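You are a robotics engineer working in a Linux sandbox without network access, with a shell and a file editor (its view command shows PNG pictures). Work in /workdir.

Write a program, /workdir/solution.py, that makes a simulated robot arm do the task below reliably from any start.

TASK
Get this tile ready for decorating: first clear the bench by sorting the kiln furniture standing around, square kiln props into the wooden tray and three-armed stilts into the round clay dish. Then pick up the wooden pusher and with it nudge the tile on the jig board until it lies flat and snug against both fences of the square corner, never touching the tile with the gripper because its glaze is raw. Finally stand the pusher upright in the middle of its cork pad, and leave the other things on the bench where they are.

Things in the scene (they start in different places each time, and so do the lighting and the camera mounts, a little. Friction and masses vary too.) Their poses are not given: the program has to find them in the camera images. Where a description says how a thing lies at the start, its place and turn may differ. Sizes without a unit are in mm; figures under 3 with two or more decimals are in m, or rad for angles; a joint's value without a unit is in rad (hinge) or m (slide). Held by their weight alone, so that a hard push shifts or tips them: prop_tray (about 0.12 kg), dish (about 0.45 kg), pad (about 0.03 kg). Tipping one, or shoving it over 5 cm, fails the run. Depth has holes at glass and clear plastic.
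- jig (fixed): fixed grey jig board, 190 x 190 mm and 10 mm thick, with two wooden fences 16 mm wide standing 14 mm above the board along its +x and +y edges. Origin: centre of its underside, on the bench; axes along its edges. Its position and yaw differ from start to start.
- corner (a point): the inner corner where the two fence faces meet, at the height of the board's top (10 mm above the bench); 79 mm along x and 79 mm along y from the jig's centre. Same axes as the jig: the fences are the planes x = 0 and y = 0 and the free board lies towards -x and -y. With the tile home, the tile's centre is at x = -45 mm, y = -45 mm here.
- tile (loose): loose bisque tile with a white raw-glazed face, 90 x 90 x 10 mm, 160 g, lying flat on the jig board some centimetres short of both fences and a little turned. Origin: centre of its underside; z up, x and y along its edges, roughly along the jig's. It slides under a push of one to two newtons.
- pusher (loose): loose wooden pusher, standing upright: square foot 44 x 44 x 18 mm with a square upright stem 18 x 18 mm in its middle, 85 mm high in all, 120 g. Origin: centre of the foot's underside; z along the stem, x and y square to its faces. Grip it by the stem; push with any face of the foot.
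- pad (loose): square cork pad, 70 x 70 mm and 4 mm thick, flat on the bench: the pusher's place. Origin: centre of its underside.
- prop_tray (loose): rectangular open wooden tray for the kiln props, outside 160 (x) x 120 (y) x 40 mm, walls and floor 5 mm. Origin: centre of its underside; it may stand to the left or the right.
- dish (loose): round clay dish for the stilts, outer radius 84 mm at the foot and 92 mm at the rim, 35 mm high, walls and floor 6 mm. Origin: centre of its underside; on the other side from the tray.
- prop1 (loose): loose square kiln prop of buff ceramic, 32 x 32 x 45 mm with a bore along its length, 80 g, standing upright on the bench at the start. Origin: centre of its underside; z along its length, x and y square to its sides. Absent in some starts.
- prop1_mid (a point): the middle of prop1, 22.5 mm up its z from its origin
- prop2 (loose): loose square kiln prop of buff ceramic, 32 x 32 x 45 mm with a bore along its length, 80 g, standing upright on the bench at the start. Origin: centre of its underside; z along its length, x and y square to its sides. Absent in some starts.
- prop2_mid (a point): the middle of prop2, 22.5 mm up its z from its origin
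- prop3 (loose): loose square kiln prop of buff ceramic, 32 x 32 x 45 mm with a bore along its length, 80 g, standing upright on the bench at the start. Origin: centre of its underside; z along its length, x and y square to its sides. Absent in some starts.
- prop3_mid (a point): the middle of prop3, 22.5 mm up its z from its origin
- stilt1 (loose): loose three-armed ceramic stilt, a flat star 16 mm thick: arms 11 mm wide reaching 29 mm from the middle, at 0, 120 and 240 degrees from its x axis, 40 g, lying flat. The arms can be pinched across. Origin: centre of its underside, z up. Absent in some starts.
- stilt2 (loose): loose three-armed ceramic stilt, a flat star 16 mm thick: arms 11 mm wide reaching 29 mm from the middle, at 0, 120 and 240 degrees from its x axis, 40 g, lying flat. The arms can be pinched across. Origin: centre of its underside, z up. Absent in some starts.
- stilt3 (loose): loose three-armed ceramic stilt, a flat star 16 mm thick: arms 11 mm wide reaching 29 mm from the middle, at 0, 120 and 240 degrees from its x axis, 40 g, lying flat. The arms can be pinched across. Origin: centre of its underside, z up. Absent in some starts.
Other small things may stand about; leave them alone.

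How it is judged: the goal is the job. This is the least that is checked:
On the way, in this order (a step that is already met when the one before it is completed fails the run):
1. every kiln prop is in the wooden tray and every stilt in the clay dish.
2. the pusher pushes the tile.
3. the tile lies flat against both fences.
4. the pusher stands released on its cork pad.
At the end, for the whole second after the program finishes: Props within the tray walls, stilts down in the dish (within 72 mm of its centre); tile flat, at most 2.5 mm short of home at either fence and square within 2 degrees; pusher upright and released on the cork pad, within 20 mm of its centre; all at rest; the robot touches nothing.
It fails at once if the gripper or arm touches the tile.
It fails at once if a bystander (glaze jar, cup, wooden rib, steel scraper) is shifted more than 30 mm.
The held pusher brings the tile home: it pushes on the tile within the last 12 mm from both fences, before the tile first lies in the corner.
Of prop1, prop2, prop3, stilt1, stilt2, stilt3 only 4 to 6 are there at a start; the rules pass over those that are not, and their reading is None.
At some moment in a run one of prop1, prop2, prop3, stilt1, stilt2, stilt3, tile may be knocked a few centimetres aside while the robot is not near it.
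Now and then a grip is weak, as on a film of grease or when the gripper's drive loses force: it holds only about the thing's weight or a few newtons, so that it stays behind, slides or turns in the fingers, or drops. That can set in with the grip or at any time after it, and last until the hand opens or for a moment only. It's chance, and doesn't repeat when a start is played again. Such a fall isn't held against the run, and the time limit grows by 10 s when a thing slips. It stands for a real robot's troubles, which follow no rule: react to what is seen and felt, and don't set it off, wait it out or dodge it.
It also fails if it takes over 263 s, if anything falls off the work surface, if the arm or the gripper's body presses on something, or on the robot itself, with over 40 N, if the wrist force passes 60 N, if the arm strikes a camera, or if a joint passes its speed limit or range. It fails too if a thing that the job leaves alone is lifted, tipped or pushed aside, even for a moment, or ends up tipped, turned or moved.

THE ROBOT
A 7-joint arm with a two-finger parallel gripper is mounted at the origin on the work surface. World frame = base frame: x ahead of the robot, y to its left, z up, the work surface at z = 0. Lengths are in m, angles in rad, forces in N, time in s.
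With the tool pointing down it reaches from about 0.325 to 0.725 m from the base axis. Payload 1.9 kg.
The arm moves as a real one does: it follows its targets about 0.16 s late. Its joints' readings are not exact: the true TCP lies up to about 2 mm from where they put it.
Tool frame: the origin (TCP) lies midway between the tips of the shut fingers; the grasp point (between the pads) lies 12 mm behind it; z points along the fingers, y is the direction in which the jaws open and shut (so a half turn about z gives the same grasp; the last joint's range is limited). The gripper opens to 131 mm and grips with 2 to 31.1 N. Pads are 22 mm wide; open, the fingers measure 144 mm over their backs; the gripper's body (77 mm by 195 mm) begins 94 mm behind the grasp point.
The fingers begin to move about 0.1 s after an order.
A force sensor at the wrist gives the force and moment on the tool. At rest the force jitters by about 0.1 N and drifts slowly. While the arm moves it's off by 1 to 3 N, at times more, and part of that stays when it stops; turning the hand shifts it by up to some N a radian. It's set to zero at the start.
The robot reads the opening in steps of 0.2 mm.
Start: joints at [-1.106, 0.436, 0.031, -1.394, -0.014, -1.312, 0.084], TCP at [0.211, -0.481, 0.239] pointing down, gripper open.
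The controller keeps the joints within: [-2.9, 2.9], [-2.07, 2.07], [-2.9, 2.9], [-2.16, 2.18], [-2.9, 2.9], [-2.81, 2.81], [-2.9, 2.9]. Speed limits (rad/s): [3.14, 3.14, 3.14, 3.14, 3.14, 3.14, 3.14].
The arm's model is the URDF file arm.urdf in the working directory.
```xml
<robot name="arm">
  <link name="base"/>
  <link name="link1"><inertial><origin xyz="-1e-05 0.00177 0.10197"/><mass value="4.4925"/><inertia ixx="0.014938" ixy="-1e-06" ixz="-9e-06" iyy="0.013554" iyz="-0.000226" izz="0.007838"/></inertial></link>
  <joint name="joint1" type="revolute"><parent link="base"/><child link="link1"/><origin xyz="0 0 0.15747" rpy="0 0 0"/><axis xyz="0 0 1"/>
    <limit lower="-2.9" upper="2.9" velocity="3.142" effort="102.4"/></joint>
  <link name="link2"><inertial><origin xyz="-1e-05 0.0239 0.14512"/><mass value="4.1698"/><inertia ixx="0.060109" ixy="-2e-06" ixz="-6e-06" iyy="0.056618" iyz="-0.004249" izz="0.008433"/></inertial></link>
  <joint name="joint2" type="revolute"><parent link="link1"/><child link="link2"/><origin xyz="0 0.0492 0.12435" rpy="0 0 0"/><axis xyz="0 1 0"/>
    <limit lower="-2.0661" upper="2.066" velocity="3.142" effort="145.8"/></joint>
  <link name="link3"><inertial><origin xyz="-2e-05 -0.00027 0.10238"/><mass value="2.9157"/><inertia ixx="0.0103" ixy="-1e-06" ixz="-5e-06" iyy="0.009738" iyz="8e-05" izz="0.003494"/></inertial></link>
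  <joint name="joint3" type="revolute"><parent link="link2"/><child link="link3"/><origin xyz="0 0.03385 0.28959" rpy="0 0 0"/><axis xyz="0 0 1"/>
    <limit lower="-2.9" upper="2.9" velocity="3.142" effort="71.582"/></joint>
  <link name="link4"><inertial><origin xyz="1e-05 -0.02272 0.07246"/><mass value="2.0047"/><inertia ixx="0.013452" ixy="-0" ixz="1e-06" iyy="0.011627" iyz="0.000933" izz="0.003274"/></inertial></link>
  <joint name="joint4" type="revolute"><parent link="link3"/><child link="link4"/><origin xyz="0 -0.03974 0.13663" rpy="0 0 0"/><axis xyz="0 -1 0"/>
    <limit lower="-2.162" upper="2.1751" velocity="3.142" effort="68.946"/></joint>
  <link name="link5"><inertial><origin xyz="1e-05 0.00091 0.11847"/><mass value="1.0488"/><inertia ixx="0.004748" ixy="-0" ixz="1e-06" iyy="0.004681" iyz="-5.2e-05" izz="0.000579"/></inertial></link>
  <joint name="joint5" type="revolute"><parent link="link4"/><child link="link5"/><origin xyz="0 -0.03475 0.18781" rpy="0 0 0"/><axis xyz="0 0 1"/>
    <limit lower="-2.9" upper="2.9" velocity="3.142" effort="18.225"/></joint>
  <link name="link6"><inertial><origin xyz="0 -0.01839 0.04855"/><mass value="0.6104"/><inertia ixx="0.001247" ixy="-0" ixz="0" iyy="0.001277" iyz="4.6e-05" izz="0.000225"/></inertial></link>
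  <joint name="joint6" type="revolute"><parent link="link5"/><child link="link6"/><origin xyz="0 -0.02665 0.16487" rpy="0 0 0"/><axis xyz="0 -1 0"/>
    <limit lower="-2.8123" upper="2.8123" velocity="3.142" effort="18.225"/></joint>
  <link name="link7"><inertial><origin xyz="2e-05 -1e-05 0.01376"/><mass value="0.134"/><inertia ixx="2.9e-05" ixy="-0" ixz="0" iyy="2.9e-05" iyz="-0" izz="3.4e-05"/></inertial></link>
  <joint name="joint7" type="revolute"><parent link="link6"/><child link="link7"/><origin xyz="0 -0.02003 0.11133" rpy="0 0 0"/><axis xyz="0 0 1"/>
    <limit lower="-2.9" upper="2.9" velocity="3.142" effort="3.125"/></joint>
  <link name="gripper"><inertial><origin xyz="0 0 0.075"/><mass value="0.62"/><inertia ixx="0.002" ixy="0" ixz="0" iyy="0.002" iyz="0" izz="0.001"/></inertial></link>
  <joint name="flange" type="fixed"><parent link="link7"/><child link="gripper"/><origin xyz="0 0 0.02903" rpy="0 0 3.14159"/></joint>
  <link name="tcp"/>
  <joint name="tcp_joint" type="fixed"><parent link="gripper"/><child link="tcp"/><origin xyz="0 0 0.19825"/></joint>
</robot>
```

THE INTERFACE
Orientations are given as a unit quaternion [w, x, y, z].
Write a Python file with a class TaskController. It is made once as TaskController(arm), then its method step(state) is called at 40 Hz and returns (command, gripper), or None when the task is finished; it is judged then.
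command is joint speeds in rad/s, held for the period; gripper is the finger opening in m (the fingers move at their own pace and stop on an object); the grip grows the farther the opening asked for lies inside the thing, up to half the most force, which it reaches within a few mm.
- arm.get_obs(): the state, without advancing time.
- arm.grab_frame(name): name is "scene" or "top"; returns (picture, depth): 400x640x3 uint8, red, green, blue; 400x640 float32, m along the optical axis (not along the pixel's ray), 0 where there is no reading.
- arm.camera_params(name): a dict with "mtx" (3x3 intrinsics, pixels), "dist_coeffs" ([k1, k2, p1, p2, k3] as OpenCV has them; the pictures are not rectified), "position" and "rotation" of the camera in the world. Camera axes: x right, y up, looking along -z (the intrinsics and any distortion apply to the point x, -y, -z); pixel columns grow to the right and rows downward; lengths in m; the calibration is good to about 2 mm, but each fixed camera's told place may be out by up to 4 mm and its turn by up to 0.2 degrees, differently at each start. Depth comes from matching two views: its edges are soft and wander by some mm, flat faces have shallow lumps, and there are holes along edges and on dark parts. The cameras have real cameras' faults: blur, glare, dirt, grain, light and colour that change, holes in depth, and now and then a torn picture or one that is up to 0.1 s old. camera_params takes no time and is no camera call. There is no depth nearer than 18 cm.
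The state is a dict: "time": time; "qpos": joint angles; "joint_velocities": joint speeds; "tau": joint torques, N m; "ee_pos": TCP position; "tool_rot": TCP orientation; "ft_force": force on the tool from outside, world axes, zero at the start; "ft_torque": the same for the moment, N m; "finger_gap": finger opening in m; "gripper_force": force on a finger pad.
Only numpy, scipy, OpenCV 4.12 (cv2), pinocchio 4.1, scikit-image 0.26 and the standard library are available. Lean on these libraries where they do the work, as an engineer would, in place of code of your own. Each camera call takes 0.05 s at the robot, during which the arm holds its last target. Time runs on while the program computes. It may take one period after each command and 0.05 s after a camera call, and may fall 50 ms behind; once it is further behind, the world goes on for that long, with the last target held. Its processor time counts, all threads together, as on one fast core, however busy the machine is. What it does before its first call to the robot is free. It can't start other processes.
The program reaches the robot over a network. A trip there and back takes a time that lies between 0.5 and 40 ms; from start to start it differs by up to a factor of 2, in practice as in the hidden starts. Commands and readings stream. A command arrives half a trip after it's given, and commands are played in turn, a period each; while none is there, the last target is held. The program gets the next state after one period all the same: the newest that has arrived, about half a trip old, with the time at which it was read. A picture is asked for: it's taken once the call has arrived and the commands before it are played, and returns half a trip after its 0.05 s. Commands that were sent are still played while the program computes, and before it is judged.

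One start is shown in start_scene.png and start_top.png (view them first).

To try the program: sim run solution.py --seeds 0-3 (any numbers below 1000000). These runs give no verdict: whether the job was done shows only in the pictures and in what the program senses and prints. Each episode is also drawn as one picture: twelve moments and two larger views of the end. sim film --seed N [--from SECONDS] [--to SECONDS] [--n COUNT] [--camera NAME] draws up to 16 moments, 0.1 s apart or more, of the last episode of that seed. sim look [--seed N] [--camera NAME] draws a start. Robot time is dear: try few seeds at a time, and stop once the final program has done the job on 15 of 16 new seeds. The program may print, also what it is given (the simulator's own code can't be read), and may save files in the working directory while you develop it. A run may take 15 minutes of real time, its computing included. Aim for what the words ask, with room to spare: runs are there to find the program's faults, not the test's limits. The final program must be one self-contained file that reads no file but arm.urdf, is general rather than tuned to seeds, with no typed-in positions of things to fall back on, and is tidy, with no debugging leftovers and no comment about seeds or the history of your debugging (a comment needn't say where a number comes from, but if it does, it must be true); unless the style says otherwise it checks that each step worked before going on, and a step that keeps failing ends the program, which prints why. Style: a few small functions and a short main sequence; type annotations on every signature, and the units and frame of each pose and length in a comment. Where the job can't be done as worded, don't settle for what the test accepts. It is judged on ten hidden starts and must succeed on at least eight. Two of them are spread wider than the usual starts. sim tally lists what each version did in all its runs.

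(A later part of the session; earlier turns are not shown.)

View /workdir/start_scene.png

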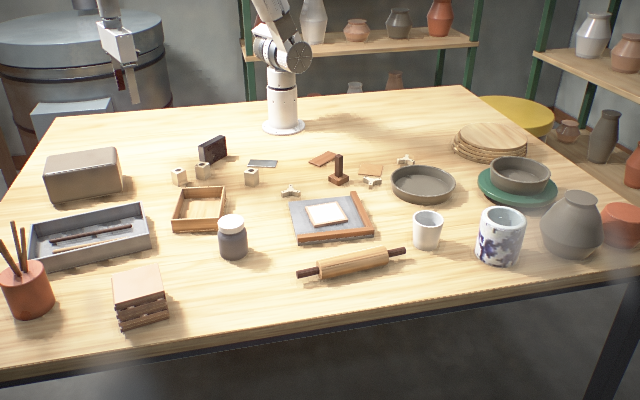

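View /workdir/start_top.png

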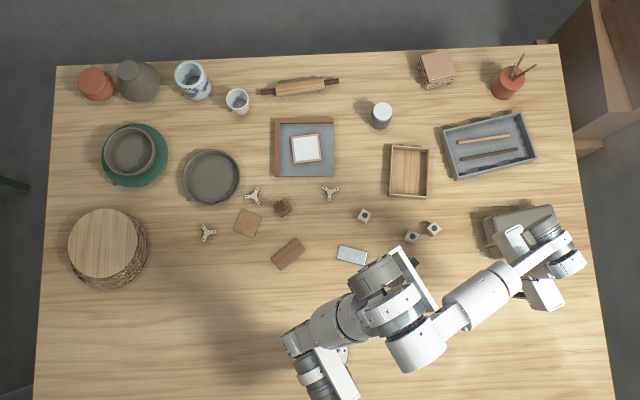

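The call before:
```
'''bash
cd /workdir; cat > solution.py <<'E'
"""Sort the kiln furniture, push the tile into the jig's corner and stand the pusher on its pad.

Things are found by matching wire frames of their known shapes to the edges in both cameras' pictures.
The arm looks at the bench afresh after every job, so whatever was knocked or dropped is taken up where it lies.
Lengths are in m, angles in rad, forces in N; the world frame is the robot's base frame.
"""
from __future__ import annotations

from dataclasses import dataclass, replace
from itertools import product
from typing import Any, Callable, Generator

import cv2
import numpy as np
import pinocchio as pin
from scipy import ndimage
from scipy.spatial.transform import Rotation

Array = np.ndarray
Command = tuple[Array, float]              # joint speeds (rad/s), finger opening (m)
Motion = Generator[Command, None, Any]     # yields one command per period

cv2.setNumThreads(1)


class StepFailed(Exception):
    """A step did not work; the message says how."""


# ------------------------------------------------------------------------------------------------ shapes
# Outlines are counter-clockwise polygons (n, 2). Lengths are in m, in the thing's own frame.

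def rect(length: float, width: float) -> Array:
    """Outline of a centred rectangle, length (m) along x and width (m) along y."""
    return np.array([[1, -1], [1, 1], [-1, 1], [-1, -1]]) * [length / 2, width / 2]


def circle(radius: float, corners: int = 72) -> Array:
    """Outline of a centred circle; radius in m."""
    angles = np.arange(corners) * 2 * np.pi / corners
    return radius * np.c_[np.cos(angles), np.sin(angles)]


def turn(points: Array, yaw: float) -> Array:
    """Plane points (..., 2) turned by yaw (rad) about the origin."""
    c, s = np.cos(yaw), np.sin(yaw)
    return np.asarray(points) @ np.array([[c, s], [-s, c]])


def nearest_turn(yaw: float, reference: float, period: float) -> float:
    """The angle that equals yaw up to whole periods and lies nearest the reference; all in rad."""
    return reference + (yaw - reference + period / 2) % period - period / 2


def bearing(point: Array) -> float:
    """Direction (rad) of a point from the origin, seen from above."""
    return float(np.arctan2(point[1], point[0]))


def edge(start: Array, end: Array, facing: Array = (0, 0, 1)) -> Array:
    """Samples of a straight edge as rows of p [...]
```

View /workdir/m.png

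```text
0 t6.1,0.8 jig0.74 tray0.58 dish0.64 pad0.83 tile0.69 prop0.60 prop0.57 stil0.70 stil0.63 push0.61 tile [-30. -28.] 7 jig -17 room 123 clut 0.100 10/10 10/10 10/10 10/10
1 t6.1,0.9 jig0.73 tray0.50 dish0.63 pad0.68 tile0.68 prop0.65 prop0.60 prop0.58 stil0.70 stil0.66 stil0.62 push0.50 tile [-42. -41.] -2 jig 15 room 137 clut 0.098 10/10 10/10 10/10 10/10 10/10 10/10
2 t6.1,0.9 jig0.76 tray0.57 dish0.65 pad0.78 tile0.67 prop0.62 prop0.62 prop0.60 stil0.68 stil0.66 stil0.62 push0.45 tile [-37. -33.] -13 jig -14 room 95 clut 0.102 10/10 10/10 10/10 10/10 10/10 10/10
3 t6.0,0.9 jig0.79 tray0.60 dish0.64 pad0.76 tile0.67 prop0.64 prop0.60 prop0.60 stil0.68 stil0.65 push0.50 tile [-48. -40.] -10 jig 3 room 124 clut 0.098 10/10 10/10 10/10 10/10 10/10
4 t6.2,0.9 jig0.69 tray0.61 dish0.64 pad0.80 tile0.66 prop0.57 stil0.59 stil0.55 stil0.47 push0.50 tile [-36. -41.] -9 jig -14 room 107 clut 0.101 10/10 10/10 10/10 10/10
5 t6.0,0.9 jig0.76 tray0.60 dish0.65 pad0.64 tile0.69 prop0.60 prop0.58 stil0.69 stil0.67 stil0.64 push0.57 tile [-50. -41.] -13 jig -7 room 159 clut 0.099 10/10 10/10 10/10 10/10 10/10
6 t6.1,0.9 jig0.75 tray0.48 dish0.63 pad0.53 tile0.66 prop0.64 prop0.60 stil0.72 stil0.66 stil0.66 push0.51 tile [-26. -36.] -5 jig -4 room 24 clut 0.101 10/10 10/10 10/10 10/10 10/10
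7 t6.0,0.9 jig0.72 tray0.60 dish0.65 pad0.75 tile0.68 prop0.60 prop0.58 stil0.66 stil0.54 push0.48 tile [-43. -29.] 9 jig -9 room 127 clut 0.100 10/10 10/10 10/10 10/10
8 t6.0,0.9 jig0.76 tray0.58 dish0.58 pad0.73 tile0.67 prop0.67 prop0.63 stil0.72 stil0.71 stil0.70 push0.51 tile [-29. -41.] -4 jig 10 room 96 clut 0.103 10/10 10/10 10/10 10/10 10/10
9 t6.2,0.9 jig0.75 tray0.53 dish0.58 pad0.64 tile0.68 prop0.63 prop0.57 prop0.56 stil0.64 stil0.64 stil0.60 push0.53 tile [-33. -28.] 12 jig 9 room 73 clut 0.102 10/10 10/10 10/10 10/10 10/10 10/10
10 t6.1,0.9 jig0.76 tray0.53 dish0.63 pad0.62 tile0.70 prop0.66 prop0.62 prop0.59 stil0.69 stil0.66 stil0.66 push0.53 tile [-37. -48.] 10 jig -12 room 72 clut 0.105 10/10 10/10 10/10 10/10 10/10 10/10
11 t6.2,0.9 jig0.71 tray0.64 dish0.62 pad0.70 tile0.70 prop0.64 prop0.61 prop0.60 stil0.66 stil0.65 stil0.64 push0.54 tile [-47. -28.] -11 jig -16 room 44 clut 0.102 10/10 10/10 10/10 10/10 10/10 10/10
12 t6.1,0.9 jig0.78 tray0.56 dish0.63 pad0.70 tile0.66 prop0.66 prop0.63 stil0.68 stil0.65 push0.53 tile [-42. -46.] -11 jig -11 room 44 clut 0.101 10/10 10/10 10/10 10/10
13 t6.2,0.9 jig0.76 tray0.52 dish0.63 pad0.59 tile0.67 prop0.70 prop0.65 prop0.64 stil0.72 stil0.70 stil0.68 push0.48 tile [-50. -27.] -14 jig -8 room 70 clut 0.098 10/10 10/10 10/10 10/10 10/10 10/10
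14 t6.1,0.9 jig0.79 tray0.60 dish0.65 pad0.60 tile0.67 prop0.66 prop0.62 prop0.61 stil0.71 stil0.71 stil0.71 push0.47 tile [-35. -38.] 6 jig 13 room 139 clut 0.106 10/10 10/10 10/10 10/10 10/10 10/10
15 t6.2,0.9 jig0.75 tray0.55 dish0.60 pad0.74 tile0.66 prop0.66 prop0.65 prop0.63 stil0.72 stil0.72 stil0.71 push0.53 tile [-37. -47.] -5 jig -16 room 176 clut 0.098 10/10 10/10 10/10 10/10 10/10 10/10
16 t6.1,0.8 jig0.77 tray0.57 dish0.66 pad0.80 tile0.69 prop0.65 prop0.65 prop0.59 stil0.70 stil0.69 stil0.64 push0.48 tile [-36. -50.] 10 jig -5 room 88 clut 0.103 10/10 10/10 10/10 10/10 10/10 10/10
17 t5.9,0.8 jig0.75 tray0.58 dish0.62 pad0.69 tile0.70 prop0.70 prop0.63 prop0.62 stil0.73 stil0.71 stil0.70 push0.49 tile [-44. -41.] 3 jig -5 room 82 clut 0.097 10/10 10/10 10/10 10/10 10/10 10/10
18 t6.1,0.8 jig0.76 tray0.56 dish0.57 pad0.70 tile0.69 prop0.64 prop0.63 prop0.61 stil0.64 push0.53 tile [-26. -37.] 2 jig -14 room 84 clut 0.104 10/10 10/10 10/10 10/10
19 t5.8,0.9 jig0.76 tray0.66 dish0.63 pad0.83 tile0.68 prop0.57 prop0.57 prop0.53 stil0.63 push0.50 tile [-43. -33.] 1 jig -15 room 140 clut 0.103 10/10 10/10 10/10 10/10
20 t6.2,0.8 jig0.79 tray0.57 dish0.61 pad0.70 tile0.69 prop0.65 prop0.61 prop0.59 stil0.69 stil0.69 stil0.67 push0.55 tile [-41. -49.] 14 jig 1 room 150 clut 0.098 10/10 10/10 10/10 10/10 10/10 10/10
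21 t5.9,0.9 jig0.77 tray0.61 dish0.66 pad0.72 tile0.64 prop0.63 prop0.61 prop0.53 stil0.67 stil0.65 stil0.64 push0.44 tile [-35. -27.] -11 jig -14 room 132 clut 0.095 10/10 10/10 10/10 10/10 10/10 10/10
22 t6.1,0.8 jig0.80 tray0.54 dish0.62 pad0.67 tile0.65 prop0.59 prop0.56 stil0.66 stil0.66 push0.56 tile [-40. -26.] 10 jig 5 room 61 clut 0.099 10/10 10/10 10/10 10/10
23 t5.7,0.9 jig0.76 tray0.62 dish0.62 pad0.73 tile0.68 prop0.68 prop0.62 prop0.58 stil0.67 stil0.66 stil0.63 push0.44 tile [-35. -30.] -8 jig -14 room 90 clut 0.097 10/10 10/10 10/10 10/10 10/10 10/10
```

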